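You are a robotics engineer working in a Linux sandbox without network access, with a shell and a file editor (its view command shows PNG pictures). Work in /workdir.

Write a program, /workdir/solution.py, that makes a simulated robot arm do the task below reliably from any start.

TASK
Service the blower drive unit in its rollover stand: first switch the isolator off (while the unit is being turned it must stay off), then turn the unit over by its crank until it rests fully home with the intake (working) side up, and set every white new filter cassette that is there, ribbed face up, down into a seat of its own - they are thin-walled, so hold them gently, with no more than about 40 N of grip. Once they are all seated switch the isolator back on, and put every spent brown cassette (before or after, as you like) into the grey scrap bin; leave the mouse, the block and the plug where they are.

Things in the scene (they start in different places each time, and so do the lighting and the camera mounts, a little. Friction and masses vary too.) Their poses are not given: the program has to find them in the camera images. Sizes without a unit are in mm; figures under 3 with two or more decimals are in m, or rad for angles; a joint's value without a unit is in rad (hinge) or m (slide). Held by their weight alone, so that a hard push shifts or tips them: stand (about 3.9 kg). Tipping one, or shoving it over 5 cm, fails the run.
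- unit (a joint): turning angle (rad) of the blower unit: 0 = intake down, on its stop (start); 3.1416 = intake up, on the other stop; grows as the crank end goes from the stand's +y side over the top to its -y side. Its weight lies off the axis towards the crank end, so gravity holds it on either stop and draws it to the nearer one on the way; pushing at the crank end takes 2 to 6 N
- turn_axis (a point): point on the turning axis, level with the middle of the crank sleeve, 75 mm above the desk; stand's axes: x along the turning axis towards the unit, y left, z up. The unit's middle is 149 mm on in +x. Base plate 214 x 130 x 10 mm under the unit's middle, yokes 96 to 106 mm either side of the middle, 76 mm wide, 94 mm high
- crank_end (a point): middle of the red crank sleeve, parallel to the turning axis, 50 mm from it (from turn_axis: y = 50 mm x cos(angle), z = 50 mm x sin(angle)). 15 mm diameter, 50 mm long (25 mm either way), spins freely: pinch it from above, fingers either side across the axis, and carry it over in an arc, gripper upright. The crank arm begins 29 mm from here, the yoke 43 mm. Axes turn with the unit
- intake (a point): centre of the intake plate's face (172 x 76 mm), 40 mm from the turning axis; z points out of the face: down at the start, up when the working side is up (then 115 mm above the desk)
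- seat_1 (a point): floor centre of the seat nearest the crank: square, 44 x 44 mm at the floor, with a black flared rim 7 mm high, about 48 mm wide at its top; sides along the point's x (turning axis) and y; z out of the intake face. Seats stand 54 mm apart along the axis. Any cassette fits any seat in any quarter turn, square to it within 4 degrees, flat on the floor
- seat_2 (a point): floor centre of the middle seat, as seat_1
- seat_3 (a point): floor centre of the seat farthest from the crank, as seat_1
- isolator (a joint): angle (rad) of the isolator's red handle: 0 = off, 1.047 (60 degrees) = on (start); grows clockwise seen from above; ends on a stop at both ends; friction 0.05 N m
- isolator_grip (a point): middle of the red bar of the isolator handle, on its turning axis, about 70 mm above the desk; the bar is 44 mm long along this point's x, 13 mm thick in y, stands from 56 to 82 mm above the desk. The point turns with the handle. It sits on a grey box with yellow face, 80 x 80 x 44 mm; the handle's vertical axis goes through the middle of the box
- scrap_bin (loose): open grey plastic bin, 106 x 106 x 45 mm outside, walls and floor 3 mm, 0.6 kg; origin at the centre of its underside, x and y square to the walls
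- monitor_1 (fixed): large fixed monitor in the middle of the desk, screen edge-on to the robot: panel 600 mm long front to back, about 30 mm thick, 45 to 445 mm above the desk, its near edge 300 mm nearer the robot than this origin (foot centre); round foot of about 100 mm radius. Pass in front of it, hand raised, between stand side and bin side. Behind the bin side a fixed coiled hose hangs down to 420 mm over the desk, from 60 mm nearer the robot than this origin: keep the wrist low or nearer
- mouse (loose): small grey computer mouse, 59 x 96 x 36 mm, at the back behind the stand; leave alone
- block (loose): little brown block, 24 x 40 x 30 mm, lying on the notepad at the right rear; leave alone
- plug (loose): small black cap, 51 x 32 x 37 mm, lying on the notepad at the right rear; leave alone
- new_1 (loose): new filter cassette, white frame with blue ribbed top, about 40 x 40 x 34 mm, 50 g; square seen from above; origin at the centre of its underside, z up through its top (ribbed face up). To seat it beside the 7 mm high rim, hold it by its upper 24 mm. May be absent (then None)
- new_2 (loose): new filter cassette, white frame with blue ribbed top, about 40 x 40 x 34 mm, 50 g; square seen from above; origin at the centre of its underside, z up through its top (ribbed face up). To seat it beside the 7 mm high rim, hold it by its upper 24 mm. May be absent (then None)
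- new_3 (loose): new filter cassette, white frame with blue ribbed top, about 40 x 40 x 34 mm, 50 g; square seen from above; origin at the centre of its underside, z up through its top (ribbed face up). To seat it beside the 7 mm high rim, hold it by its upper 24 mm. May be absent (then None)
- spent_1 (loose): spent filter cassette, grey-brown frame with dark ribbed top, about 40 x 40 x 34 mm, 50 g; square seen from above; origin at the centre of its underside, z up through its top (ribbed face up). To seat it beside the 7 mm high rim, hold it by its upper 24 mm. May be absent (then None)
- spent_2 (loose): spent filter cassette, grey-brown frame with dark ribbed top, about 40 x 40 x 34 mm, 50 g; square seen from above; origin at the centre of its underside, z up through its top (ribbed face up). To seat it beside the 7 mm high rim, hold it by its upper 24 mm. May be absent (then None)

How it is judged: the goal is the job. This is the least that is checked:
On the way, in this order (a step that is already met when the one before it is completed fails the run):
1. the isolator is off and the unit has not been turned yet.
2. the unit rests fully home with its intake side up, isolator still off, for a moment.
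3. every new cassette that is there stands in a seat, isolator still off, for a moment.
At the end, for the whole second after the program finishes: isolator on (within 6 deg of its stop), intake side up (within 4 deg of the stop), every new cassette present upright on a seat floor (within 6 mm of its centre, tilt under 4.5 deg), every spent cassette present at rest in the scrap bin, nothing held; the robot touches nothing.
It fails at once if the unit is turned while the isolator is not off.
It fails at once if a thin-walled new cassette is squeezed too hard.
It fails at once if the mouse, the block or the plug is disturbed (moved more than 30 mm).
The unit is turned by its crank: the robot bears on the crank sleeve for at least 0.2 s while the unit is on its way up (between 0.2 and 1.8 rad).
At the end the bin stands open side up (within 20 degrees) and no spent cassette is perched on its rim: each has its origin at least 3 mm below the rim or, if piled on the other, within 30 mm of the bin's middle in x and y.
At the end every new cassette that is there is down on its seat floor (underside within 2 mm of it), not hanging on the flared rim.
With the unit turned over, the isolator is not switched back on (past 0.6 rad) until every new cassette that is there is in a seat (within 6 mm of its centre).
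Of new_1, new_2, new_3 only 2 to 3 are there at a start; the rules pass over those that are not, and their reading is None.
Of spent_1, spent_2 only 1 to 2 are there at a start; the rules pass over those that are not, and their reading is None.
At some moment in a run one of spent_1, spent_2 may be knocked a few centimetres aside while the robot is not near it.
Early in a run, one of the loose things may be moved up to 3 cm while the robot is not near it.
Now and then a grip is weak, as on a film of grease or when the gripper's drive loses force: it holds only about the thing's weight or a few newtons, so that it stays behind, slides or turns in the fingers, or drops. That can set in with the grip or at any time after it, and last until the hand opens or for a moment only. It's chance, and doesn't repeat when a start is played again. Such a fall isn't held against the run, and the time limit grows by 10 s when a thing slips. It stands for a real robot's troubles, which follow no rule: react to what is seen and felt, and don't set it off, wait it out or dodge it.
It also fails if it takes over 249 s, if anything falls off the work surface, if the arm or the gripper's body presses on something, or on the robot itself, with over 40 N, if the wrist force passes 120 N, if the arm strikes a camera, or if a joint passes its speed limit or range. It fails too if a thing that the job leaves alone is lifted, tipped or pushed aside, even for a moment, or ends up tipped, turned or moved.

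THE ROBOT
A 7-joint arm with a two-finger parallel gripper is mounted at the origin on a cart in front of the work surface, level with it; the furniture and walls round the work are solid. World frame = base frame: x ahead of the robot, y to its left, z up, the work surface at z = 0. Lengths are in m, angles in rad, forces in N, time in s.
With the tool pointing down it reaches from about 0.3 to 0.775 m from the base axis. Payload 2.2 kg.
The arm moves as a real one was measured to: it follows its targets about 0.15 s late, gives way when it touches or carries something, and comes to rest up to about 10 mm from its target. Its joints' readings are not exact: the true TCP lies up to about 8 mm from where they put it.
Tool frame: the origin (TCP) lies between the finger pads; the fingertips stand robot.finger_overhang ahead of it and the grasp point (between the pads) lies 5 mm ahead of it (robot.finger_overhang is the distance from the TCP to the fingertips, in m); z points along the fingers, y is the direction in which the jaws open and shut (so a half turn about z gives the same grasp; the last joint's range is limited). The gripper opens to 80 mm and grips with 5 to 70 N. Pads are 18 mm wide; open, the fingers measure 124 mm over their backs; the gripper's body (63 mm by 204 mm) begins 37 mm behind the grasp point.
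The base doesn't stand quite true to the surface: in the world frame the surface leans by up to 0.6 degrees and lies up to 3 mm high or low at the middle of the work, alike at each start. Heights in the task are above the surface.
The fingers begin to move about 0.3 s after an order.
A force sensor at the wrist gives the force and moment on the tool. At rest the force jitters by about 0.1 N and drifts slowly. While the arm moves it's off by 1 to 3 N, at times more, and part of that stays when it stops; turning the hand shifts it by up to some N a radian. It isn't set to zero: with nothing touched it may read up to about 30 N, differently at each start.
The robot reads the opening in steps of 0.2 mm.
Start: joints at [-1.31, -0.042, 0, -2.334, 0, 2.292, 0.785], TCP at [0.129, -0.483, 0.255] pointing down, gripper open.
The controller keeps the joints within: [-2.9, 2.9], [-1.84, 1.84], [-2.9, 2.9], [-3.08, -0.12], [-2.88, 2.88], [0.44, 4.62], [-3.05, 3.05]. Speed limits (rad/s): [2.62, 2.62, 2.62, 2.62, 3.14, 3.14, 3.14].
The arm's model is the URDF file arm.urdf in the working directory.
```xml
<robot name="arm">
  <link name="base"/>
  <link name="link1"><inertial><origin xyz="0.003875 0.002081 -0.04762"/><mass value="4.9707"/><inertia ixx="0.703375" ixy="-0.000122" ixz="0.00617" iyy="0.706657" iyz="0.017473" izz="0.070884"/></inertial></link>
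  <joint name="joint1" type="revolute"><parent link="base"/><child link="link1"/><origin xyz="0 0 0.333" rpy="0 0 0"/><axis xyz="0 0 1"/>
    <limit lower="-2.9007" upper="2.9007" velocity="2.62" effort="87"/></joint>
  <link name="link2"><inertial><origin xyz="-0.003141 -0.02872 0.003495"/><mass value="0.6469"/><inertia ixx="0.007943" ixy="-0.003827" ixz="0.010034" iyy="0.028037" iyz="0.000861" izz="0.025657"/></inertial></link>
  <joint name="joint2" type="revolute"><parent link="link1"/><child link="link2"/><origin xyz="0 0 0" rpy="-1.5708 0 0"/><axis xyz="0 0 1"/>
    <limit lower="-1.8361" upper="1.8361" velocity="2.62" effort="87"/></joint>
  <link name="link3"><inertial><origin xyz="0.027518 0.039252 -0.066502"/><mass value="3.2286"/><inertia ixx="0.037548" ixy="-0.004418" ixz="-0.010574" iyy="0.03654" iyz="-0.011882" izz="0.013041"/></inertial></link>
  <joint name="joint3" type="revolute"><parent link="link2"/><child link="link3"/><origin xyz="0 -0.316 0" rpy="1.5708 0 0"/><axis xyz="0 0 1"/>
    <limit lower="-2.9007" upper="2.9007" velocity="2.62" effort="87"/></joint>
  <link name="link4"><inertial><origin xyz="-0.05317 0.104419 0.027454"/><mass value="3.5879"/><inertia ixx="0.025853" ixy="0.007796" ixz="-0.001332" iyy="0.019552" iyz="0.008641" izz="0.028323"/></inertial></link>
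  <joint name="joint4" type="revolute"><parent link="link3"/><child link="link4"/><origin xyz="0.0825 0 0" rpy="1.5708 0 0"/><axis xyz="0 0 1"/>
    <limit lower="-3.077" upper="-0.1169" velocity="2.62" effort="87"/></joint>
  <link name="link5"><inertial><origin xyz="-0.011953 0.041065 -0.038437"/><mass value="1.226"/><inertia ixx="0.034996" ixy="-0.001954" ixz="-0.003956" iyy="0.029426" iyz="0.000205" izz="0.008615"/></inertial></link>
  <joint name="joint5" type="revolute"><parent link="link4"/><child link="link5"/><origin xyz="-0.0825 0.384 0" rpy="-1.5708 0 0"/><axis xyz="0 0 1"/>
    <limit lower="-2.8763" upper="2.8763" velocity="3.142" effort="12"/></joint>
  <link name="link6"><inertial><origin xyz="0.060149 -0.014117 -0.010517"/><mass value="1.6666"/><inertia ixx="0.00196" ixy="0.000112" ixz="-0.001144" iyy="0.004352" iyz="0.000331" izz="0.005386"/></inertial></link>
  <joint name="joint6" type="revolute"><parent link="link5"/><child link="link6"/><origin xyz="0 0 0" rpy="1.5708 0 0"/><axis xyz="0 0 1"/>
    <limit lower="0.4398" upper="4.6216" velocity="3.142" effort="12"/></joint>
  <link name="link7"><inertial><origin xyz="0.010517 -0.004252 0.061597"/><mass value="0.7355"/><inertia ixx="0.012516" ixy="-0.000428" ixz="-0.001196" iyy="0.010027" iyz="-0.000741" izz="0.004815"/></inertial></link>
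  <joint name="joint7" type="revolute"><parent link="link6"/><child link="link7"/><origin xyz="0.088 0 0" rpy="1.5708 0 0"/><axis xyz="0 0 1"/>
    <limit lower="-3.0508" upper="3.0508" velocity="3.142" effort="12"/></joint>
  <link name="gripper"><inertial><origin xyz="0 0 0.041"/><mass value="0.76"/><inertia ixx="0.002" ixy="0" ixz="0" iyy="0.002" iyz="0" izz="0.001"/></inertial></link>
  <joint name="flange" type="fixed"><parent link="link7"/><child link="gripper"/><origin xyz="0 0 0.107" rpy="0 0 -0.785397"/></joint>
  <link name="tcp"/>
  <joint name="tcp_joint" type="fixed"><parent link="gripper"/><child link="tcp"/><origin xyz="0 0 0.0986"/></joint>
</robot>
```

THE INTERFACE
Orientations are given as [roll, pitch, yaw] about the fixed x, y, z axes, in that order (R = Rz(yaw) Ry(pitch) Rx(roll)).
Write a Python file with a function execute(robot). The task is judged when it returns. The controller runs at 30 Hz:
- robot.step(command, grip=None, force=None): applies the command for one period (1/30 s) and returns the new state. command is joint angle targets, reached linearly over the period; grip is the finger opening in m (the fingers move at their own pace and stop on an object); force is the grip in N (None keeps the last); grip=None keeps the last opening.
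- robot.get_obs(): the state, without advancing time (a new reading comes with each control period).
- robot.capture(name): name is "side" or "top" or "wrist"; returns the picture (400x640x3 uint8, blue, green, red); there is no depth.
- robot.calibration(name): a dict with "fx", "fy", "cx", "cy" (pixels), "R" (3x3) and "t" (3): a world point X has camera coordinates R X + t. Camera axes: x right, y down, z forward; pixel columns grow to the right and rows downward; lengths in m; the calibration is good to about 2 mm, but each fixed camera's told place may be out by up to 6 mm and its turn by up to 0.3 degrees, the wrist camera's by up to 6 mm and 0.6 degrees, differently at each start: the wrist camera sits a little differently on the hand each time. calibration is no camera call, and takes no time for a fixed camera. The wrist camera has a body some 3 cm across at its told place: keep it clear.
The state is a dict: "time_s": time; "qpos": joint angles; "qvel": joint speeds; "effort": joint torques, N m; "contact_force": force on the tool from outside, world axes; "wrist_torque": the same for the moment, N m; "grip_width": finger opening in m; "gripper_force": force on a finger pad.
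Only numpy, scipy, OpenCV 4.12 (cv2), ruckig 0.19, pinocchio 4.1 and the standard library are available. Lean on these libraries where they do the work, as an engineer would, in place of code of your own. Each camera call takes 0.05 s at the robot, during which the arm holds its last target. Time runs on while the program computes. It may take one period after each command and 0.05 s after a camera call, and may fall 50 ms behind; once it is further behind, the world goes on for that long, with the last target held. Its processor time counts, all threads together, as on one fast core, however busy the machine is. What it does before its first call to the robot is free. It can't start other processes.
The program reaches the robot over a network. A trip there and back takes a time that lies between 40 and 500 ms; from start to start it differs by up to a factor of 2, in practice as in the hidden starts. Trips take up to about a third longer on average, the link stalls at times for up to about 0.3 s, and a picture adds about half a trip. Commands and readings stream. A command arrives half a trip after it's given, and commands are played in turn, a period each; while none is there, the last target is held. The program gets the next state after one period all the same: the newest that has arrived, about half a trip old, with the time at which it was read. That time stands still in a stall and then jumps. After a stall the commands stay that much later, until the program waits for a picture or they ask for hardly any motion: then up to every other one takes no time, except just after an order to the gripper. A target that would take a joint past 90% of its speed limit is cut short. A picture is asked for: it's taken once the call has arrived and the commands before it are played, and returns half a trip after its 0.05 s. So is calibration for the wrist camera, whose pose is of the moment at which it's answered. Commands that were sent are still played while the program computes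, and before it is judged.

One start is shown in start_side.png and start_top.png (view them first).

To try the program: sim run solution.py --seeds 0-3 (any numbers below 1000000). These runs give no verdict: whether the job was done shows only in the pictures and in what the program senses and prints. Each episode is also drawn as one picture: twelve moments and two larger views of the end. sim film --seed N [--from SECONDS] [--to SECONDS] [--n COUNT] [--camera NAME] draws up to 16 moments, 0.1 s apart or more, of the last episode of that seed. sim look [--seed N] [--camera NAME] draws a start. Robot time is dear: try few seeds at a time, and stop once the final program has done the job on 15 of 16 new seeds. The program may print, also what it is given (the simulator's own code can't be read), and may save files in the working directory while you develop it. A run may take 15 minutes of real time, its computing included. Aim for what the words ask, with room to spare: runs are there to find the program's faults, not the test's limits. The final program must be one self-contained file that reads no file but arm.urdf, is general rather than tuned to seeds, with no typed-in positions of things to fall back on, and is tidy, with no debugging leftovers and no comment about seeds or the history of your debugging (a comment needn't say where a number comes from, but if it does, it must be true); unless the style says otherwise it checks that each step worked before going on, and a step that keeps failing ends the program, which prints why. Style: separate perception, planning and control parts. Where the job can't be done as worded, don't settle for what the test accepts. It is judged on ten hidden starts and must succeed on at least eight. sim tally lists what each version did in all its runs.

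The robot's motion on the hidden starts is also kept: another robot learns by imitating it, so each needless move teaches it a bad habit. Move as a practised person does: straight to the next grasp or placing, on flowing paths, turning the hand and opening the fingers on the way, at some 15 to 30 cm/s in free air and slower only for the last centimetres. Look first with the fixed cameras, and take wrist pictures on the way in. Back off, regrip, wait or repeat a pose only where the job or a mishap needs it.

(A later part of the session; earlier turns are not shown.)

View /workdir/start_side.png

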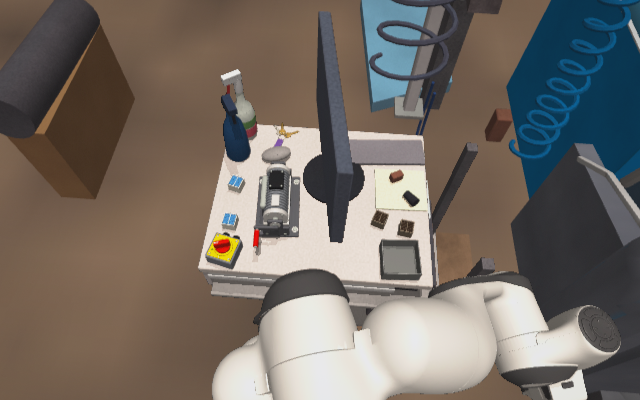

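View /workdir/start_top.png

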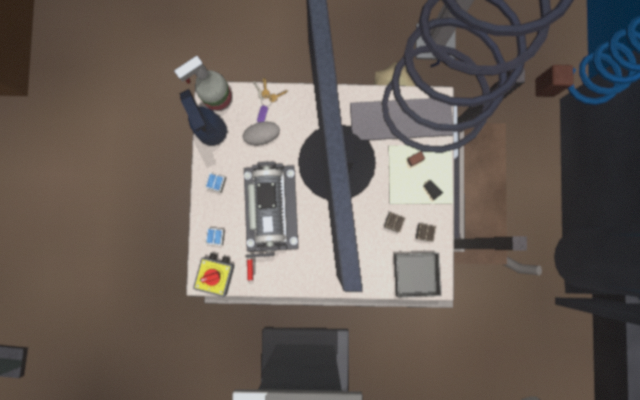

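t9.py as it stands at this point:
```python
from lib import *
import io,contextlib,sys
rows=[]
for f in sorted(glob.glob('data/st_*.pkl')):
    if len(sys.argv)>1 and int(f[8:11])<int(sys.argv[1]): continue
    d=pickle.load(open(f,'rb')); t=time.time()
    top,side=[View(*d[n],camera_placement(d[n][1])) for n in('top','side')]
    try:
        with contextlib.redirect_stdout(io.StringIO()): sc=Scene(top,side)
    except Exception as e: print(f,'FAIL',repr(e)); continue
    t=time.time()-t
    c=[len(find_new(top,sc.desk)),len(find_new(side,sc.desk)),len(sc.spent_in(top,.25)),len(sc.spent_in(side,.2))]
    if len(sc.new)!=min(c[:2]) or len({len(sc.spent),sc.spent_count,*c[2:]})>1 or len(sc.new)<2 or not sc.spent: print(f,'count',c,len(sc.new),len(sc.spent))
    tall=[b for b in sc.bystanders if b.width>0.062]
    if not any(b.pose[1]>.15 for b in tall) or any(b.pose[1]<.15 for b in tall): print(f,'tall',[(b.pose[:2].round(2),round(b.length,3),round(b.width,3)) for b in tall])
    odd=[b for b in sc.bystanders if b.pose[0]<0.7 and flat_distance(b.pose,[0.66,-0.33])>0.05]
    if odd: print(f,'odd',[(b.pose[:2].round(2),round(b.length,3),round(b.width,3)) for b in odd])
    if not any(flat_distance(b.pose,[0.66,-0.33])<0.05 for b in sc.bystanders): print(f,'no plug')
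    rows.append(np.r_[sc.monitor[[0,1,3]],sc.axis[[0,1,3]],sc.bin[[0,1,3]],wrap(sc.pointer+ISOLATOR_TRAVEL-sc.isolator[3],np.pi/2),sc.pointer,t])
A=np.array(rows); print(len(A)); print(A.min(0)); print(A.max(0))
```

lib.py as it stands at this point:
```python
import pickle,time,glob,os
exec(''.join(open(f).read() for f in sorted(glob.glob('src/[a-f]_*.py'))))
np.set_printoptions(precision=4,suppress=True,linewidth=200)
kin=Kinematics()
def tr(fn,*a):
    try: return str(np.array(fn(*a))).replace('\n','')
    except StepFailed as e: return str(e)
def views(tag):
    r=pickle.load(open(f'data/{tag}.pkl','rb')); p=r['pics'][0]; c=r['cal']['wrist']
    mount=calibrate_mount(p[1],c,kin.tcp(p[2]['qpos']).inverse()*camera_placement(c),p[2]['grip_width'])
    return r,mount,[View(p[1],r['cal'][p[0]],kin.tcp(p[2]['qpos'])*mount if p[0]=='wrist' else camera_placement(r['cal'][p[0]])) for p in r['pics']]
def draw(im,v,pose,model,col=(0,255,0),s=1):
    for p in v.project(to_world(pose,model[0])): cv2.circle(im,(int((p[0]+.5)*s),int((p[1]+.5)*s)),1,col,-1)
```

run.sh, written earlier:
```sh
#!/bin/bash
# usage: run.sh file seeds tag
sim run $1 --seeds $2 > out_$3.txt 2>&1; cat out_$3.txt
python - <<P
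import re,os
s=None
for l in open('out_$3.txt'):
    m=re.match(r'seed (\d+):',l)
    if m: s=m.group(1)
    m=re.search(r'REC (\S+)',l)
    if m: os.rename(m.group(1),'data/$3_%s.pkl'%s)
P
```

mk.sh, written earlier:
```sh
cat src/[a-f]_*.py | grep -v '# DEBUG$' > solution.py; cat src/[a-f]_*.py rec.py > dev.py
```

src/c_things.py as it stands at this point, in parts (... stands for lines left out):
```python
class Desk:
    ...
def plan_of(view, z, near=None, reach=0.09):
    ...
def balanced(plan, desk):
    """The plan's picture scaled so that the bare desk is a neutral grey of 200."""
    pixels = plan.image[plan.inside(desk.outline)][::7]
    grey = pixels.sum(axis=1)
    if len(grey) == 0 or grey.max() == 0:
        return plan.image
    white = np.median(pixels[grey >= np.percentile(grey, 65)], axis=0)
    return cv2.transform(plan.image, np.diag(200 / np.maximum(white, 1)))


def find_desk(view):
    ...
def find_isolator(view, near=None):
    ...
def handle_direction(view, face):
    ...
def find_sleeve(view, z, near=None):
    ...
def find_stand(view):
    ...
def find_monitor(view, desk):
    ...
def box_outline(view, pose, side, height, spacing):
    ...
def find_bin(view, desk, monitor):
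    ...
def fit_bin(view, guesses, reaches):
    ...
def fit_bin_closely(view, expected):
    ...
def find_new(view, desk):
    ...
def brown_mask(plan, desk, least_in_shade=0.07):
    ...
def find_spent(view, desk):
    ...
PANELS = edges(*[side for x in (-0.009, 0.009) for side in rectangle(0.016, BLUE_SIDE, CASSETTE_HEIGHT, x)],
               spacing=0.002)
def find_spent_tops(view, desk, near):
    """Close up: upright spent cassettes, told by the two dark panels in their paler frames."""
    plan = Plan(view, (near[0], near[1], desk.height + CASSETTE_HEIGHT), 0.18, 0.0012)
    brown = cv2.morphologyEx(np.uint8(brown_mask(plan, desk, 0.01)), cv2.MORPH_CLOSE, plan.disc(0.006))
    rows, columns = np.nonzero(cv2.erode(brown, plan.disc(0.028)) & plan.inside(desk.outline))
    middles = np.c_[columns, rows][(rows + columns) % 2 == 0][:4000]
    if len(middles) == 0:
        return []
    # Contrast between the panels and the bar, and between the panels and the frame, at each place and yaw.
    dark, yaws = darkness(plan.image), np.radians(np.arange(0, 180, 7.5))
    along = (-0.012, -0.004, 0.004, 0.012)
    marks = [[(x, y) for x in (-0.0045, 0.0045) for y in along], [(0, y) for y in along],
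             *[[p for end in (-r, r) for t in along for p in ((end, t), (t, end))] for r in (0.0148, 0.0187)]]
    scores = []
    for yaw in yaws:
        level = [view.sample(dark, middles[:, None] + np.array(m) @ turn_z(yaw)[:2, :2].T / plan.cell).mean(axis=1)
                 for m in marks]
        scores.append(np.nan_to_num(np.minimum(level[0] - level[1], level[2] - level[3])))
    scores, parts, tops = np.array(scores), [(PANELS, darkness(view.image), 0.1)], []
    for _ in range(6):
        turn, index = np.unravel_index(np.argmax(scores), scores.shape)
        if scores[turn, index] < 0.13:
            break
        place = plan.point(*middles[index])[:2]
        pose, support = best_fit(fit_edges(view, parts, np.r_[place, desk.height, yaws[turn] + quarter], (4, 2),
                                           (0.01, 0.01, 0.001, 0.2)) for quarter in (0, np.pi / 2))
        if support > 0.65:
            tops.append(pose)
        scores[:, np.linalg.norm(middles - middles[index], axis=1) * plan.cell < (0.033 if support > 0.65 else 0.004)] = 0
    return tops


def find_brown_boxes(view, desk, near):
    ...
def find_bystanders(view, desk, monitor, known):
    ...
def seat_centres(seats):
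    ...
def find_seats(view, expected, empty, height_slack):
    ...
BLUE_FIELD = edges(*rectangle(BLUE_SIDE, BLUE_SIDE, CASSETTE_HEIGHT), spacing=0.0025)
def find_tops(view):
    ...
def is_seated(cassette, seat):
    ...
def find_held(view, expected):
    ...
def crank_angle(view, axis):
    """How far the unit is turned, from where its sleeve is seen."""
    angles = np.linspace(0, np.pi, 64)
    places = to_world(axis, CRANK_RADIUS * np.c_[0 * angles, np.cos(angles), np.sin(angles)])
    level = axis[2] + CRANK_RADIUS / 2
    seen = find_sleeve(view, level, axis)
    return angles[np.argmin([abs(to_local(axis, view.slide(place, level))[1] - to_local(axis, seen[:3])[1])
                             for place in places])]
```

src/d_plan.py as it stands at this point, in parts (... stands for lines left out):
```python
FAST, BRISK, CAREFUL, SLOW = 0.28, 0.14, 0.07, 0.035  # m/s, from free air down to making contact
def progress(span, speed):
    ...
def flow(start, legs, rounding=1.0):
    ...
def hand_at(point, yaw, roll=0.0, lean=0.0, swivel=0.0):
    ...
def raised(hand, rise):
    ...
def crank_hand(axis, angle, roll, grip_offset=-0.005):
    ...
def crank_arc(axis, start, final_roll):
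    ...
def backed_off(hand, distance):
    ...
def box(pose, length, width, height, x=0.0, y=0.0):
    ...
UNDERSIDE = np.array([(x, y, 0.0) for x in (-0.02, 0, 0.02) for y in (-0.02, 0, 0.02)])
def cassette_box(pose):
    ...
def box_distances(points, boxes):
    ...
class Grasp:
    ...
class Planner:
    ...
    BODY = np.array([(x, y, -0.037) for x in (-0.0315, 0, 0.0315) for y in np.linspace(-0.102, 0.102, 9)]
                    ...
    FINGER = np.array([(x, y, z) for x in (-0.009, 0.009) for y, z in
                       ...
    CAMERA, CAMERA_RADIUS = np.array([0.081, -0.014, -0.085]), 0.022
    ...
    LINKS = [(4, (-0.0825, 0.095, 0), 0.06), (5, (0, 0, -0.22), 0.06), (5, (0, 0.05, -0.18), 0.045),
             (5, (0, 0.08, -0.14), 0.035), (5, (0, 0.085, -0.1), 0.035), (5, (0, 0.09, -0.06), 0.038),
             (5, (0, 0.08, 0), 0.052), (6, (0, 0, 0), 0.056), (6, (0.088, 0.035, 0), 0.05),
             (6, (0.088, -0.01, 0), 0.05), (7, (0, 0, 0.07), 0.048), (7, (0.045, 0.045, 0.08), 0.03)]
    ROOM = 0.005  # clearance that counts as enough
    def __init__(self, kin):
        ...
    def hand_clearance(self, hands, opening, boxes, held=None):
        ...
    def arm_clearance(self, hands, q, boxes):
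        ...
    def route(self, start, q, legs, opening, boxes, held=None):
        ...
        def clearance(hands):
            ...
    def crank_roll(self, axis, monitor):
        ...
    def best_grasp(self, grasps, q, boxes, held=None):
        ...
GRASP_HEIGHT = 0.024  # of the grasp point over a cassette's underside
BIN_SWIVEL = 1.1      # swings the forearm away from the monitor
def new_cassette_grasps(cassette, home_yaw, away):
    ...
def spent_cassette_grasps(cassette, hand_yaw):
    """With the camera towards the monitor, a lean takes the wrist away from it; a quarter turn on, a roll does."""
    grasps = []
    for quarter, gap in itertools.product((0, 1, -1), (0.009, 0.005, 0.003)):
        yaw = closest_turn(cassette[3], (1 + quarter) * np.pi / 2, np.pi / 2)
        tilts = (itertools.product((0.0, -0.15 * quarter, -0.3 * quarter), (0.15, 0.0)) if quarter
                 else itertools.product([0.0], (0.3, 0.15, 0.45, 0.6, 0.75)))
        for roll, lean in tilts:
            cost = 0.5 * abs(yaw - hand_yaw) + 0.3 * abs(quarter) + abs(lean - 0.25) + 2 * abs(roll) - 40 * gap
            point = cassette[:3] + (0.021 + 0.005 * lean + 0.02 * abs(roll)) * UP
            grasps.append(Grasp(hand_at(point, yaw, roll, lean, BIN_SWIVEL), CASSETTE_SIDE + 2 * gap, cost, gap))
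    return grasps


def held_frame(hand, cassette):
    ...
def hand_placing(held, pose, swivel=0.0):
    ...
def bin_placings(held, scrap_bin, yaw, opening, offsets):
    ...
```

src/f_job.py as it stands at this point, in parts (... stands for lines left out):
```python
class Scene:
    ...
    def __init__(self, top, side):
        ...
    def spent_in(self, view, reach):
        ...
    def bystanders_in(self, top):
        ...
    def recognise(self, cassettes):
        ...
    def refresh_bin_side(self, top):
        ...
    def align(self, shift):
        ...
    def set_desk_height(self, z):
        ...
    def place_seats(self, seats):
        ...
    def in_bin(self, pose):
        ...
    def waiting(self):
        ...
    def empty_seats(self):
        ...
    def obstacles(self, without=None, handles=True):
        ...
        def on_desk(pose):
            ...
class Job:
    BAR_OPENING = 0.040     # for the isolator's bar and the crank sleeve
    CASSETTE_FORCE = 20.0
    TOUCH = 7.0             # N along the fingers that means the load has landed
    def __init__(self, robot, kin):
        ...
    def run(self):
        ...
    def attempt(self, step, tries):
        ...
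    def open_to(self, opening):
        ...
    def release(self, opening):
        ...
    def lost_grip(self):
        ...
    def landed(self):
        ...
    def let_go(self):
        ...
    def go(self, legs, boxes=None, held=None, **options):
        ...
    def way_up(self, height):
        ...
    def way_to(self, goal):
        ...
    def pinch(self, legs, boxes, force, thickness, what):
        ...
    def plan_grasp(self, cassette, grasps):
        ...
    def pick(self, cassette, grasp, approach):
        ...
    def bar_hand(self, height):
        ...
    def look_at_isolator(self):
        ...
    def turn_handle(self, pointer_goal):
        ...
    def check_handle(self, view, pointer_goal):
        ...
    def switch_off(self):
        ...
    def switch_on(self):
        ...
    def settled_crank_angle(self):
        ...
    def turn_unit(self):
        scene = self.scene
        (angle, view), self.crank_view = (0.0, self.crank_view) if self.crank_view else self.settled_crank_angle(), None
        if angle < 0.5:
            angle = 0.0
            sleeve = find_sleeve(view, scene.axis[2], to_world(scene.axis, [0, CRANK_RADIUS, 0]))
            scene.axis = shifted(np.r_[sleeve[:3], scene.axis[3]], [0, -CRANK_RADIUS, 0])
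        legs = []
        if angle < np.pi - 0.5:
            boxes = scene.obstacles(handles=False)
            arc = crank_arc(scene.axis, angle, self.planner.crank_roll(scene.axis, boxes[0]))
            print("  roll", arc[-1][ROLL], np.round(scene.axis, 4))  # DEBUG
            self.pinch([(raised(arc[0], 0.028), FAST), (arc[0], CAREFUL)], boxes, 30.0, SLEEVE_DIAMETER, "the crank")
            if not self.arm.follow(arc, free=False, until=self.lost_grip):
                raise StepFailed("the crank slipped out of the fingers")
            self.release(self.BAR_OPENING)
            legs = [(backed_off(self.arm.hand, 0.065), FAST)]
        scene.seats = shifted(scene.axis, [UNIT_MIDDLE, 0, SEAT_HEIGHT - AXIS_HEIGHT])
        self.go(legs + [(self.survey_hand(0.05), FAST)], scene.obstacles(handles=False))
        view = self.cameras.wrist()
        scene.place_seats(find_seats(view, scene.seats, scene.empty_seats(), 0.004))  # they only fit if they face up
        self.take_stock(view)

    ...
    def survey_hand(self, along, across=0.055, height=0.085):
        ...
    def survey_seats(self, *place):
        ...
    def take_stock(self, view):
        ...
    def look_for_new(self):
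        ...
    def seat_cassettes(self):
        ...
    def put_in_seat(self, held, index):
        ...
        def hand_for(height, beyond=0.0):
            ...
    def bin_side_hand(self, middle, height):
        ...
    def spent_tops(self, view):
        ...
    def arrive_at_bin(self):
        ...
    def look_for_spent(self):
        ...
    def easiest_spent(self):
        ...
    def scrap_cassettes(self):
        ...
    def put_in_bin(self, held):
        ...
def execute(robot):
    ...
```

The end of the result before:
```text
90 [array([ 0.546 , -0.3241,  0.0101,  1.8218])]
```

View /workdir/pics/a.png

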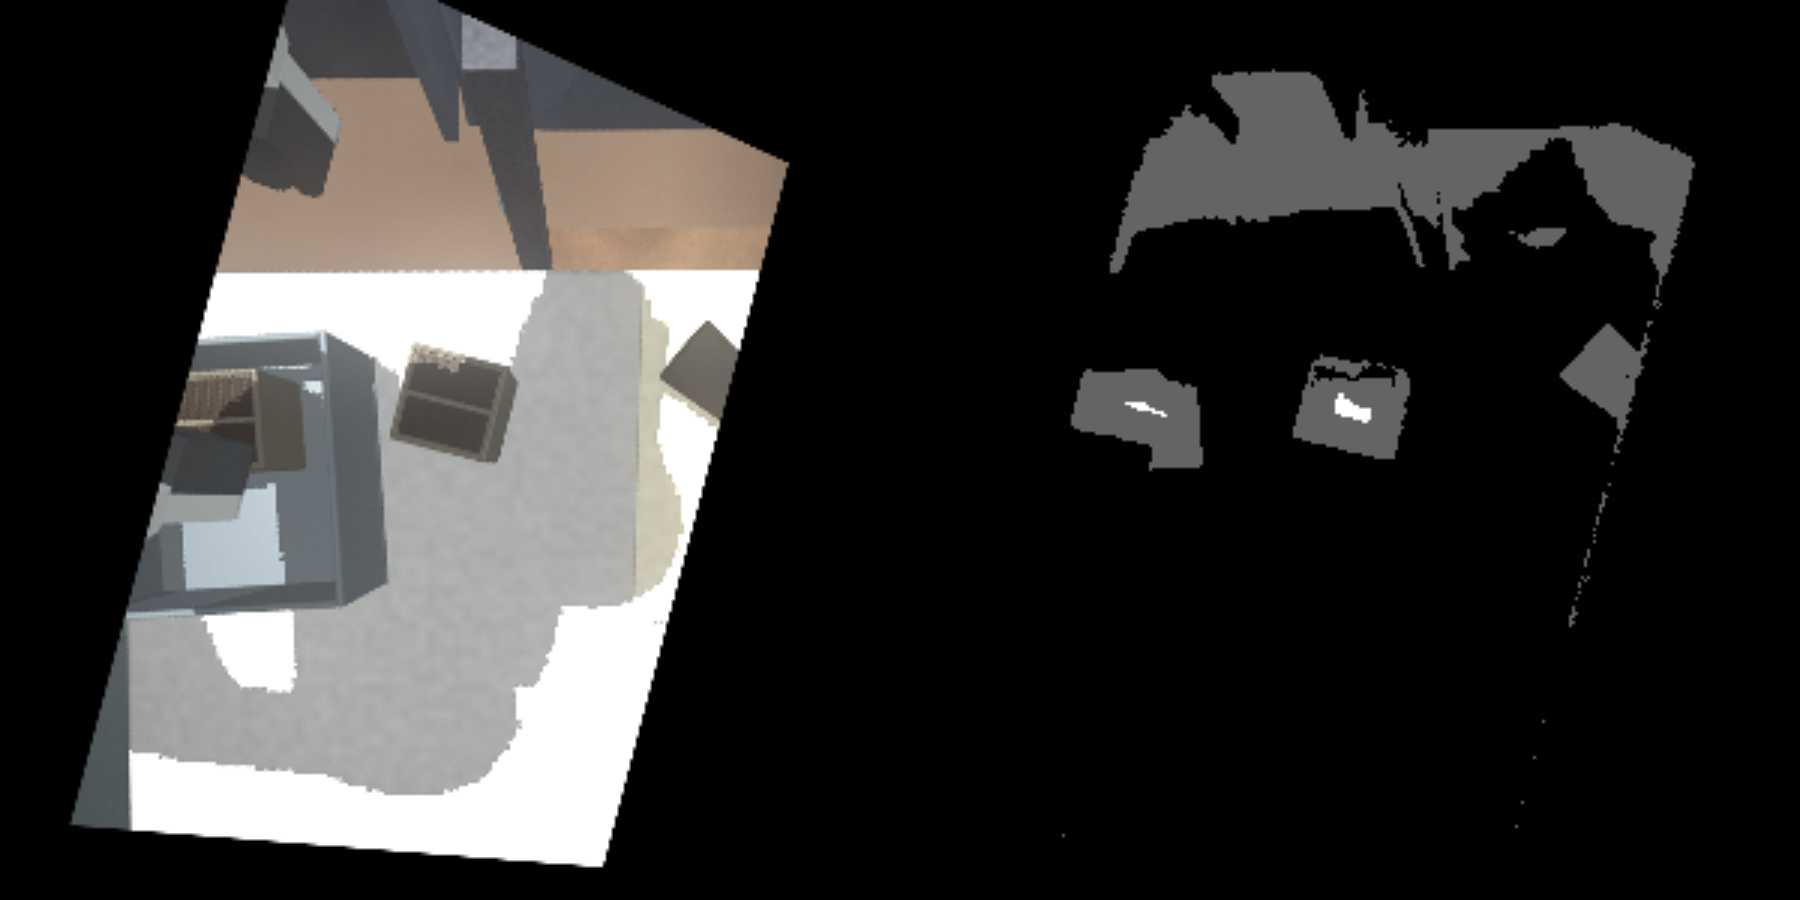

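```bash
cd /workdir && python - <<'E'
def sub(f,a,b):
    s=open(f).read(); assert s.count(a)==1,(f,a,s.count(a)); open(f,'w').write(s.replace(a,b))
f='src/c_things.py'
sub(f,'''    if len(grey) == 0 or grey.max() == 0:
        return plan.image
    white = np.median(pixels[grey >= np.percentile(grey, 65)], axis=0)
''','''    if not grey.any():
        return plan.image
    white = np.median(pixels[grey >= np.percentile(grey[grey > 0], 75)], axis=0)
''')
sub(f,'cv2.erode(brown, plan.disc(0.028))','cv2.erode(brown, plan.disc(0.024))')
f='src/d_plan.py'
sub(f,'''        for roll, lean in tilts:
            cost = 0.5 * abs(yaw - hand_yaw) + 0.3 * abs(quarter) + abs(lean - 0.25) + 2 * abs(roll) - 40 * gap
            point = cassette[:3] + (0.021 + 0.005 * lean + 0.02 * abs(roll)) * UP
''','''        for (roll, lean), rise in itertools.product(tilts, (0.0, 0.005)):
            cost = 0.5 * abs(yaw - hand_yaw) + 0.3 * abs(quarter) + abs(lean - 0.25) + 2 * abs(roll) - 40 * (gap - rise)
            point = cassette[:3] + (0.021 + rise + 0.005 * lean + 0.02 * abs(roll)) * UP
''')
E
python t9.py | grep -v tall; cat > t17.py <<'E'
from lib import *
import io,contextlib
for f in sorted(glob.glob('data/r[3-9]_*.pkl')):
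    r,m,V=views(f[5:-4])
    with contextlib.redirect_stdout(io.StringIO()): sc=Scene(V[1],V[2])
    sc.desk.height=0.0105; sc.desk.outline+=[0.003,-0.005]; i=max(k for k,p in enumerate(r['pics']) if p[0]=='top'); t=time.time()
    if i>2: print(f,[len(find_spent_tops(v,sc.desk,v.lift([[320,200]],0.01)[0])) for v in V[i+1:]],round(time.time()-t,2))
E
python t17.py
cat > inj.py <<'E'

# ---- development: injected losses of grip. PLAN: {closing number: seconds after the closing order}
_step=_Rec.step
def _inj(s,c,grip=None,force=None):
    s.n=getattr(s,'n',0); s.k=getattr(s,'k',None)
    if grip is not None:
        s.k=None
        if grip==0.0: s.n+=1; s.k=0
    elif s.k is not None:
        s.k+=1
        if s.n in PLAN:
            k0=int(PLAN[s.n]*30)
            if s.k==k0: grip=s.log[-1][1]['grip_width']+(0.004 if s.log[-1][1]['grip_width']>0.03 else 0.03); print('INJECT',s.n,round(s.log[-1][1]['time_s'],1))
            if s.k==k0+7: grip=0.0
    return _step(s,c,grip,force)
_Rec.step=_inj
E
sh mk.sh; (cat dev.py inj.py; echo "PLAN={2:1.5,4:1.9}") > devi.py; ./run.sh devi.py 13,16 i1 | grep -v "^      \(seats\|short\|held\|binsc\)"
```

```text
data/st_116.pkl no plug
data/st_120.pkl count [3, 3, 2, 1] 3 2
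data/st_173.pkl no plug
99
[ 0.4252 -0.1125  0.128   0.4363  0.0548 -0.0455  0.4232 -0.3102 -0.1076 -0.1398  1.7628  0.1149]
[ 0.4462 -0.0939  0.144   0.4655  0.091   0.0828  0.4619 -0.2663  0.0944  0.0696  2.426   0.1716]
data/r3_1.pkl [2, 2, 2, 2] 0.14
data/r3_3.pkl [2, 2, 2] 0.09
data/r3_5.pkl [1, 1] 0.22
data/r4_5.pkl [1, 1] 0.23
data/r4_6.pkl [2, 0, 1, 2, 1] 0.14
data/r4_7.pkl [2, 2, 2] 0.11
data/r4_8.pkl [1, 1] 0.19
data/r5_10.pkl [1, 1] 0.05
data/r5_12.pkl [2, 1, 2] 0.09
data/r5_9.pkl [1, 1] 0.09
data/r6_11.pkl [2, 2, 2] 0.1
data/r6_13.pkl [2, 2, 2] 0.09
data/r6_14.pkl [2, 1, 2, 2] 0.24
data/r6_15.pkl [2, 2, 2] 0.14
data/r6_177.pkl [2, 2, 2] 0.1
seed 13: ran (25.73 s, 0.16 s of it while the program computed)
  peaks (forces smoothed over 0.04 s; joint_speed as a share of its limit): {'wrist_N': 10.17, 'joint_speed': 0.53}
  printed:
      handle 0.019
      roll 0.05 [ 0.4498  0.0823  0.0832 -0.0207]
    INJECT 2 11.6
    12.8 s, turn_unit: the crank slipped out of the fingers
      crank 0.75
      crank 0.75
      roll 0.05 [ 0.4498  0.0823  0.0832 -0.0207]
    16.7 s, turn_unit: the fingers shut to 1 mm on the crank
      crank 0.8
      crank 0.8
      roll 0.05 [ 0.4498  0.0823  0.0832 -0.0207]
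    20.4 s, turn_unit: the fingers shut to 1 mm on the crank
      crank 0.8
      crank 0.8
      roll 0.05 [ 0.4498  0.0823  0.0832 -0.0207]
    24.4 s, turn_unit: the fingers shut to 2 mm on the crank
    Stopped: turn_unit keeps failing: the fingers shut to 2 mm on the crank
    REC data/run815715495248.pkl
seed 16: ran (26.72 s, 0.17 s of it while the program computed)
  peaks (forces smoothed over 0.04 s; joint_speed as a share of its limit): {'wrist_N': 10.72, 'joint_speed': 0.53}
  printed:
      handle 0.029
      roll 0.0 [0.4648 0.1055 0.0836 0.031 ]
    INJECT 2 11.7
    13.0 s, turn_unit: the crank slipped out of the fingers
      crank 0.8
      crank 0.8
      roll 0.0 [0.4648 0.1055 0.0836 0.031 ]
    16.8 s, turn_unit: the fingers shut to 2 mm on the crank
      crank 0.8
      crank 0.85
      crank 0.85
      roll 0.0 [0.4648 0.1055 0.0836 0.031 ]
    21.1 s, turn_unit: the fingers shut to 2 mm on the crank
      crank 0.85
      crank 0.8
      crank 0.8
      roll 0.0 [0.4648 0.1055 0.0836 0.031 ]
    25.3 s, turn_unit: the fingers shut to 2 mm on the crank
    Stopped: turn_unit keeps failing: the fingers shut to 2 mm on the crank
    REC data/run818275666079.pkl
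seed 13 drawn, picture: /workdir/pics/film_135_13.png
seed 16 drawn, picture: /workdir/pics/film_135_16.png
2 run
```

```bash
cd /workdir && python an.py i1_13 "range(3,9)" 9 18; cp pics/a.png pics/c.png;  python an.py i1_16 "range(1,7)" 9 18; python -c "
import cv2,numpy as np; cv2.imwrite('pics/a.png',np.vstack([cv2.imread('pics/c.png'),cv2.imread('pics/a.png')]))"
```

View /workdir/pics/a.png

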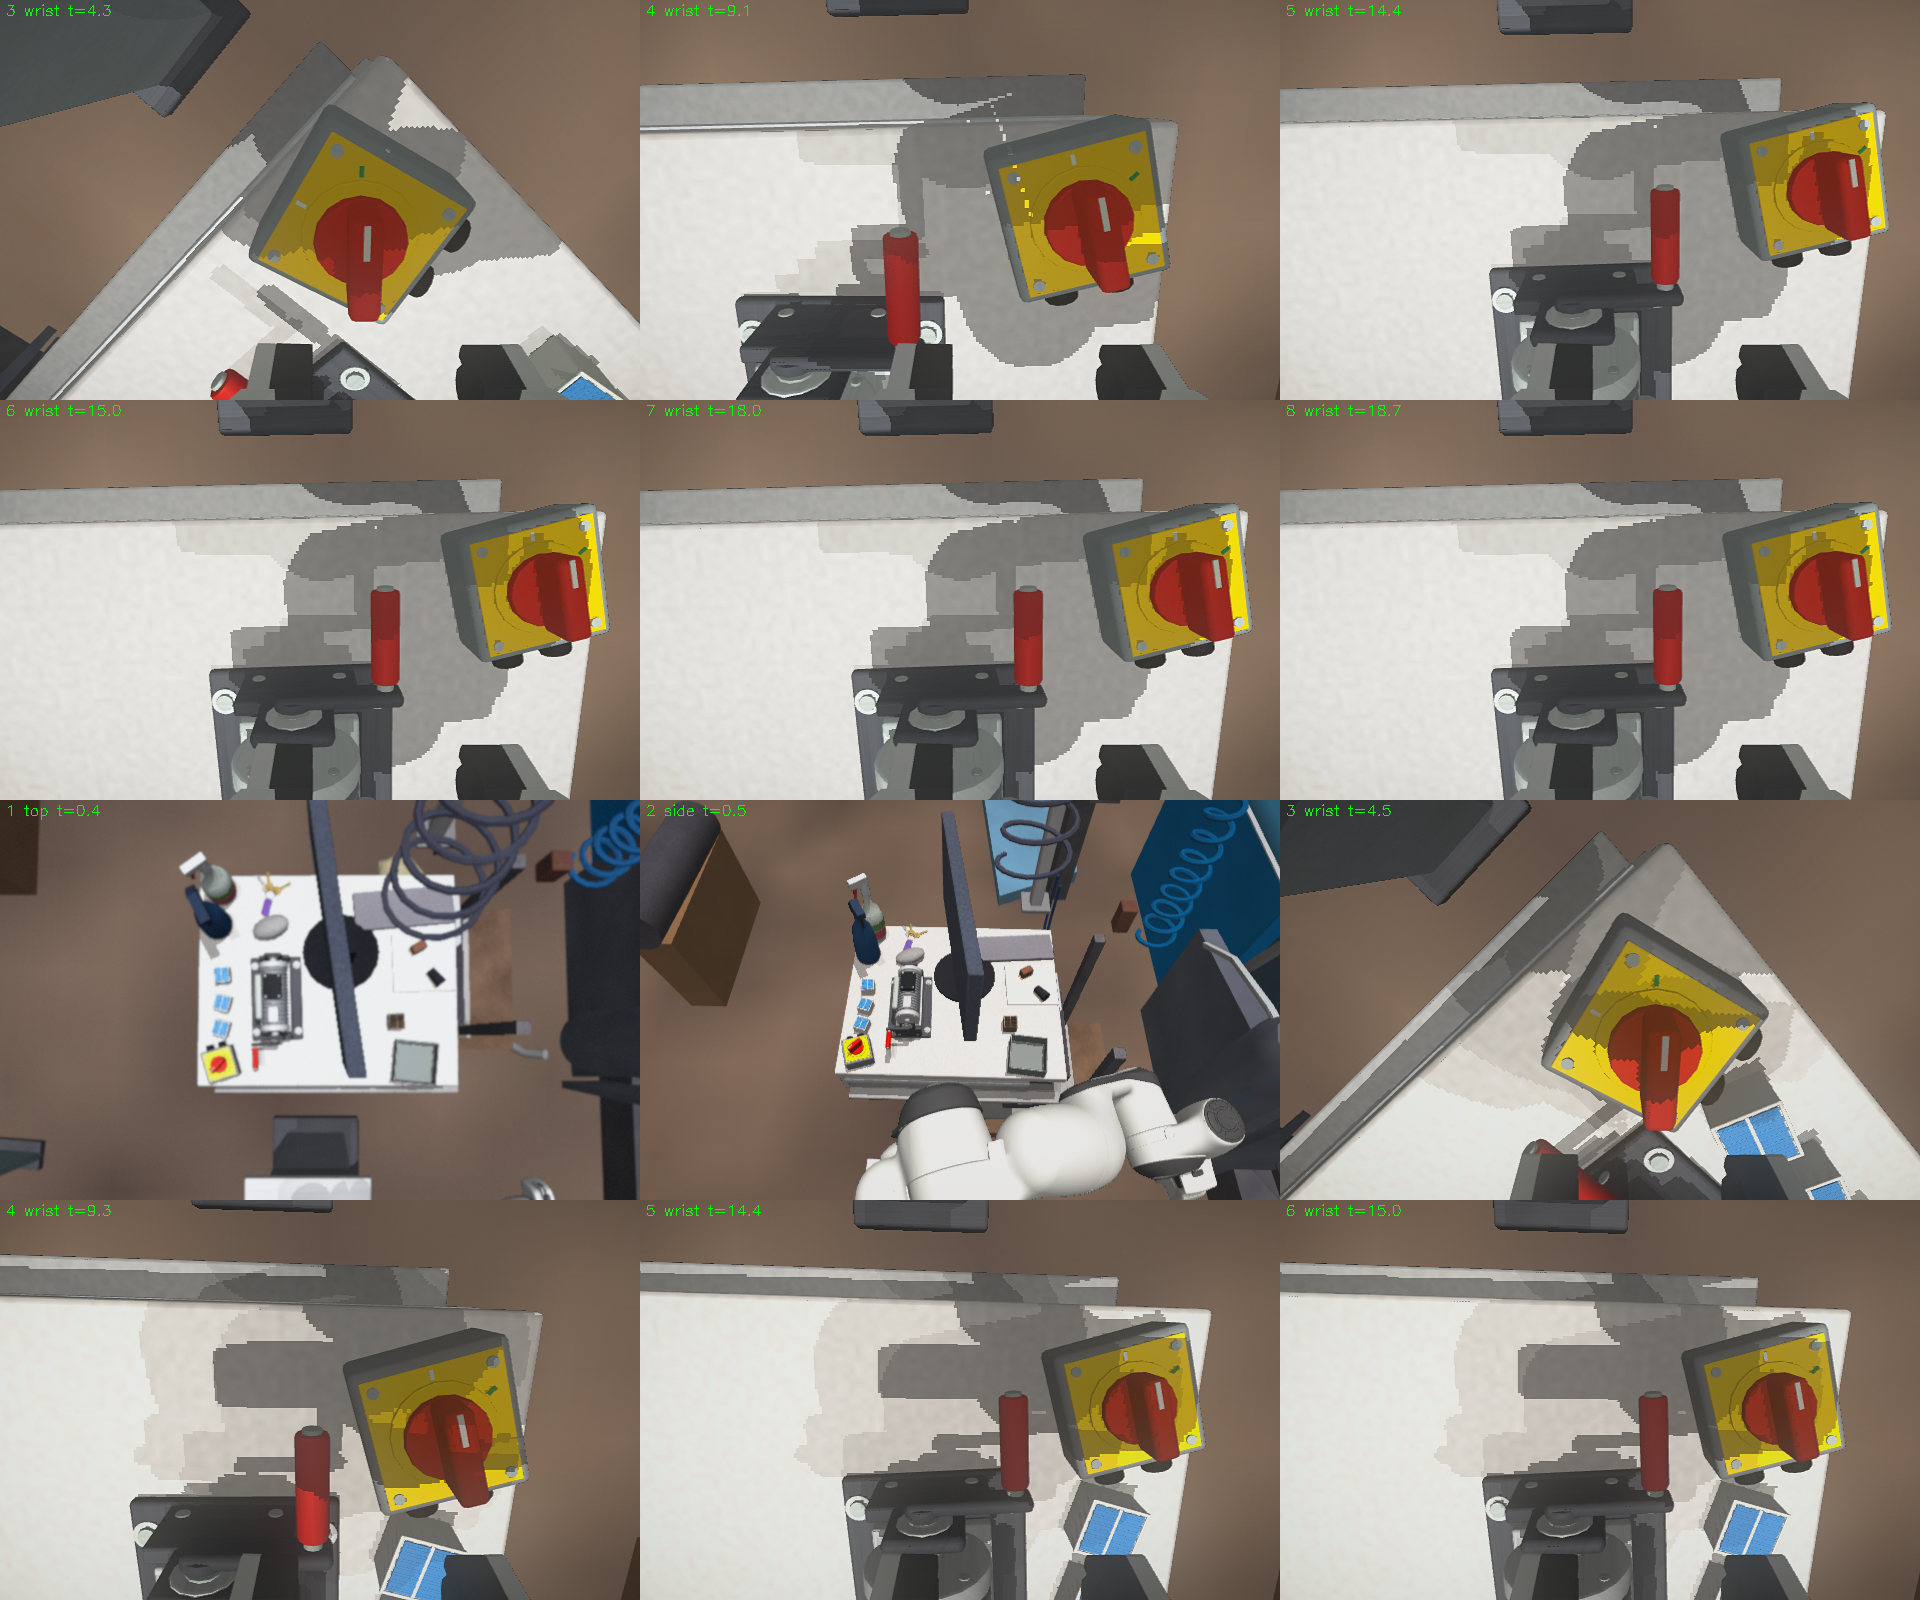

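```bash
cd /workdir && python - <<'E'
def sub(f,a,b):
    s=open(f).read(); assert s.count(a)==1,(f,a,s.count(a)); open(f,'w').write(s.replace(a,b))
sub('src/c_things.py','''np.argmin([abs(to_local(axis, view.slide(place, level))[1] - to_local(axis, seen[:3])[1])
                             for place in places])]''','''np.argmin([flat_distance(view.slide(place, level), seen) for place in places])]''')
f='src/f_job.py'
sub(f,'''        if angle < 0.5:
''','''        if angle < 0.8:  # this near a stop, gravity has drawn it home
''')
sub(f,'if angle < np.pi - 0.5:','if angle < np.pi - 0.8:')
E
python - <<'E'
from lib import *
for tag,ax in (('i1_13',[0.4498,0.0823,0.0832,-0.0207]),('i1_16',[0.4648,0.1055,0.0836,0.031])):
    r,m,V=views(tag); print([round(crank_angle(v,np.array(ax)),2) for v in V[5:]])
E
sh mk.sh; (cat dev.py inj.py; echo "PLAN={2:1.5,4:1.9}") > devi.py; ./run.sh devi.py 16 i1 | grep -v "^      \(seats\|short\|held\|binsc\)"; (cat dev.py inj.py; echo "PLAN={1:0.9,3:2.3,4:1.5}") > devi.py; ./run.sh devi.py 17 i2 | grep -v "^      \(seats\|short\|held\|binsc\)"
```

```text
[np.float64(0.0), np.float64(0.0), np.float64(0.0), np.float64(0.0), np.float64(0.0), np.float64(0.0)]
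[np.float64(0.0), np.float64(0.0), np.float64(0.0), np.float64(0.0), np.float64(0.0), np.float64(0.0), np.float64(0.0), np.float64(0.0)]
seed 16: ran (66.49 s, 0.62 s of it while the program computed)
  peaks (forces smoothed over 0.04 s; joint_speed as a share of its limit): {'wrist_N': 14.31, 'joint_speed': 0.57}
  printed:
      handle 0.029
      roll 0.0 [0.4648 0.1055 0.0836 0.031 ]
    INJECT 2 11.7
    13.0 s, turn_unit: the crank slipped out of the fingers
      crank 0.0
      crank 0.0
      roll 0.0 [0.4636 0.0943 0.0836 0.031 ]
      top [  14.8  107.6 -114.3] [ 0.016 -0.007 -0.008]
      top [  -1.4  111.8 -116.7] [-0.331 -0.018  0.   ]
      grasp [0.67  0.229 0.038 0.28  0.1   3.234 0.   ] [-0.0013  0.0139  0.0279] 0.08 [-0.00415263] 0.016
    25.2 s, seat_cassettes: the cassette slipped out of the fingers
      top [  17.4  114.1 -115.3] [ 0.081 -0.007 -0.029]
      top [  -1.1  114.7 -116.5] [-0.328 -0.03  -0.005]
      grasp [0.671 0.236 0.038 0.28  0.1   3.219 0.   ] [-0.0011  0.014   0.0279] 0.08 [0.00245012] 0.015
      top [ 0.8 -1.5 -0.4] [-0.017 -0.006 -0.021]
      top [  -0.9  111.  -116.8] [-0.337 -0.021  0.005]
      grasp [ 0.601  0.213  0.035 -0.     0.1    1.315  0.   ] [0.    0.    0.024] 0.048 [0.00354332] 0.018
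      top [ 1.5 -0.1 -0. ] [-0.005 -0.    -0.008]
      top [ -10.9  120.6 -117.2] [-0.343 -0.008 -0.003]
      grasp [0.539 0.23  0.038 0.28  0.    2.883 0.   ] [0.0036 0.0135 0.0279] 0.08 [0.00181192] 0.066
      top [ 0.7 -2.3 -0.5] [-0.002 -0.002 -0.014]
      handle 0.024
      spent [[0.5486, -0.2327, 0.0108, 1.5663]]
      bin [ 0.446  -0.2778  0.0105 -0.0974] [ 0.0013  0.0015 -0.      0.0101] [[-0.0024, -0.0097]]
      grasp [ 0.549 -0.233  0.036 -0.15   0.15   3.137  1.1  ] [0.     0.     0.0247] 0.058 [0.00881446] 0.018
      place [0.446, -0.278, 0.043, -0.149, 0.151, 3.044, 1.1] [0.00699848]
      spent [[0.4479, -0.279, 0.0109, 1.4768]]
    REC data/run893054106921.pkl
seed 16 drawn, picture: /workdir/pics/film_136_16.png
1 run
seed 17: ran (72.71 s, 0.37 s of it while the program computed)
  peaks (forces smoothed over 0.04 s; joint_speed as a share of its limit): {'wrist_N': 11.92, 'joint_speed': 0.53}
  printed:
    INJECT 1 6.3
      handle 0.06
      roll 0.30000000000000004 [0.4597 0.0694 0.0834 0.0266]
      top [  22.   135.2 -114.8] [-0.183 -0.009  0.006]
      top [   8.7  140.9 -116.3] [-0.172 -0.012  0.002]
      grasp [0.677 0.223 0.035 0.    0.    3.011 0.   ] [0.0018 0.0139 0.024 ] 0.08 [0.00527202] 0.022
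    INJECT 3 20.1
      top [ 0.3 -0.3  0.1] [ 0.097 -0.006 -0.009]
      top [   8.7  140.6 -116.5] [-0.172 -0.008  0.005]
      grasp [0.609 0.22  0.035 0.    0.1   3.022 0.   ] [0.0012 0.0099 0.024 ] 0.076 [0.00509553] 0.064
    INJECT 4 26.2
    27.2 s, seat_cassettes: the cassette slipped out of the fingers
      top [-0.   0.7  0.9] [ 0.101  0.001 -0.012]
      top [  -8.   142.3 -117. ] [-0.067 -0.007  0.   ]
      top [  -8.4  143.  -117.1] [-0.063 -0.001 -0.001]
      top [ 0.9 -1.4  0.2] [ 0.1   -0.005 -0.016]
      top [  -7.6  141.  -118.2] [-0.069 -0.012 -0.004]
      top [1.  0.1 2.2] [ 0.098 -0.007 -0.01 ]
      top [  -6.4  141.6 -116. ] [-0.068 -0.012  0.015]
      grasp [0.539 0.214 0.035 0.    0.    3.126 0.   ] [0.0001 0.005  0.024 ] 0.066 [0.00508913] 0.053
      top [ 1.6 -1.8 -0. ] [-0.002 -0.005 -0.011]
      top [ 1.1 -1.   0.4] [ 0.089 -0.013 -0.015]
      top [ 1.5 -1.8 -0.2] [-0.003 -0.    -0.003]
      top [ 1.9 -3.2  0.3] [ 0.092 -0.012 -0.022]
      top [ 2.7 -5.  -1. ] [-0.005 -0.03  -0.022]
      top [ 1.6 -0.9  2.2] [ 0.088 -0.008 -0.008]
      top [ 2.6 -2.   1.7] [-0.007 -0.007 -0.012]
    43.2 s, seat_cassettes: a new cassette is nowhere to be seen ribbed face up
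      top [ 1.6 -0.8  2.3] [ 0.09  -0.004 -0.009]
      top [ 2.6 -2.1  1.5] [-0.007 -0.01  -0.008]
      top [ 1.1 -1.   0.1] [ 0.092 -0.009 -0.013]
      top [ 2.  -2.5 -0.9] [-0.001 -0.014 -0.015]
      top [ 1.6 -2.7  0.1] [ 0.091 -0.013 -0.018]
      top [ 2.5 -4.2 -1.3] [-0.003 -0.021 -0.017]
      top [ 1.7 -1.4  1.8] [ 0.088 -0.012 -0.01 ]
      top [ 3.  -2.8  0.7] [-0.004 -0.015 -0.017]
    48.0 s, seat_cassettes: a new cassette is nowhere to be seen ribbed face up
      top [ 1.7 -0.8  2.2] [ 0.089 -0.006 -0.009]
      top [ 2.9 -2.5  0.8] [-0.006 -0.011 -0.013]
      top [ 1.4 -0.7  0.1] [ 0.092 -0.011 -0.019]
      top [ 1.8 -1.9 -0.5] [-0.002 -0.009 -0.008]
      top [ 1.5 -2.5  0.3] [ 0.092 -0.009 -0.018]
      top [ 2.4 -4.2 -1.3] [-0.002 -0.024 -0.016]
      top [ 1.7 -1.   2.1] [ 0.089 -0.007 -0.009]
      top [ 2.7 -2.5  1.1] [-0.005 -0.015 -0.013]
    52.6 s, seat_cassettes: a new cassette is nowhere to be seen ribbed face up
      top [ 1.7 -1.   2.1] [ 0.089 -0.009 -0.01 ]
      top [ 2.7 -2.1  1.5] [-0.007 -0.009 -0.012]
      top [ 1.4 -1.   0.2] [ 0.093 -0.011 -0.019]
      top [ 1.6 -1.8 -0.3] [-0.003 -0.001 -0.004]
      top [ 1.8 -2.5  0.1] [ 0.092 -0.008 -0.02 ]
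      top [ 2.1 -3.2 -0.9] [-0.002  0.008 -0.009]
      top [ 1.8 -1.8  2.2] [ 0.087 -0.01  -0.008]
      top [ 3.  -3.2  1.1] [-0.004 -0.012 -0.015]
    57.4 s, seat_cassettes: a new cassette is nowhere to be seen ribbed face up
      top [ 1.7 -1.   2.1] [ 0.091 -0.008 -0.009]
      top [ 3.1 -2.6  0.6] [-0.004 -0.011 -0.018]
      top [ 1.4 -1.1 -0.3] [ 0.094 -0.008 -0.017]
      top [ 1.7 -2.2 -0.8] [-0.002 -0.003 -0.005]
      top [ 1.7 -2.5 -0. ] [ 0.092 -0.009 -0.019]
      top [ 2.6 -3.9 -1.5] [-0.003 -0.015 -0.021]
      top [ 1.9 -1.1  1.9] [ 0.09  -0.009 -0.014]
      top [ 2.9 -2.5  1.1] [-0.003 -0.014 -0.016]
    62.1 s, seat_cassettes: a new cassette is nowhere to be seen ribbed face up
      top [ 1.7 -1.   2.1] [ 0.09  -0.008 -0.01 ]
      top [ 2.9 -2.   1.4] [-0.006 -0.005 -0.017]
      top [ 1.3 -0.9  0. ] [ 0.094 -0.009 -0.016]
      top [ 1.5 -1.9 -0.4] [-0.003 -0.002 -0.   ]
      top [ 1.5 -2.6  0.3] [ 0.093 -0.011 -0.016]
      top [ 2.4 -3.3 -1.1] [-0.004  0.003 -0.019]
      top [ 1.6 -0.8  2.3] [ 0.091 -0.007 -0.011]
      top [ 3.  -2.6  0.9] [-0.003 -0.015 -0.019]
    66.7 s, seat_cassettes: a new cassette is nowhere to be seen ribbed face up
      top [ 1.8 -1.   2.2] [ 0.09  -0.009 -0.012]
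      top [ 2.6 -1.9  1.7] [-0.008 -0.009 -0.009]
      top [ 1.3 -1.1  0.1] [ 0.091 -0.011 -0.013]
      top [ 1.6 -2.  -0.4] [-0.004 -0.003 -0.003]
      top [ 1.8 -2.7 -0. ] [ 0.091 -0.014 -0.022]
      top [ 2.7 -3.3 -1.2] [-0.003  0.006 -0.024]
      top [ 1.7 -0.9  2.2] [ 0.089 -0.007 -0.011]
      top [ 3.  -2.6  0.9] [-0.003 -0.016 -0.019]
    71.3 s, seat_cassettes: a new cassette is nowhere to be seen ribbed face up
    Stopped: seat_cassettes keeps failing: a new cassette is nowhere to be seen ribbed face up
    REC data/run951213038129.pkl
seed 17 drawn, picture: /workdir/pics/film_137_17.png
1 run
```

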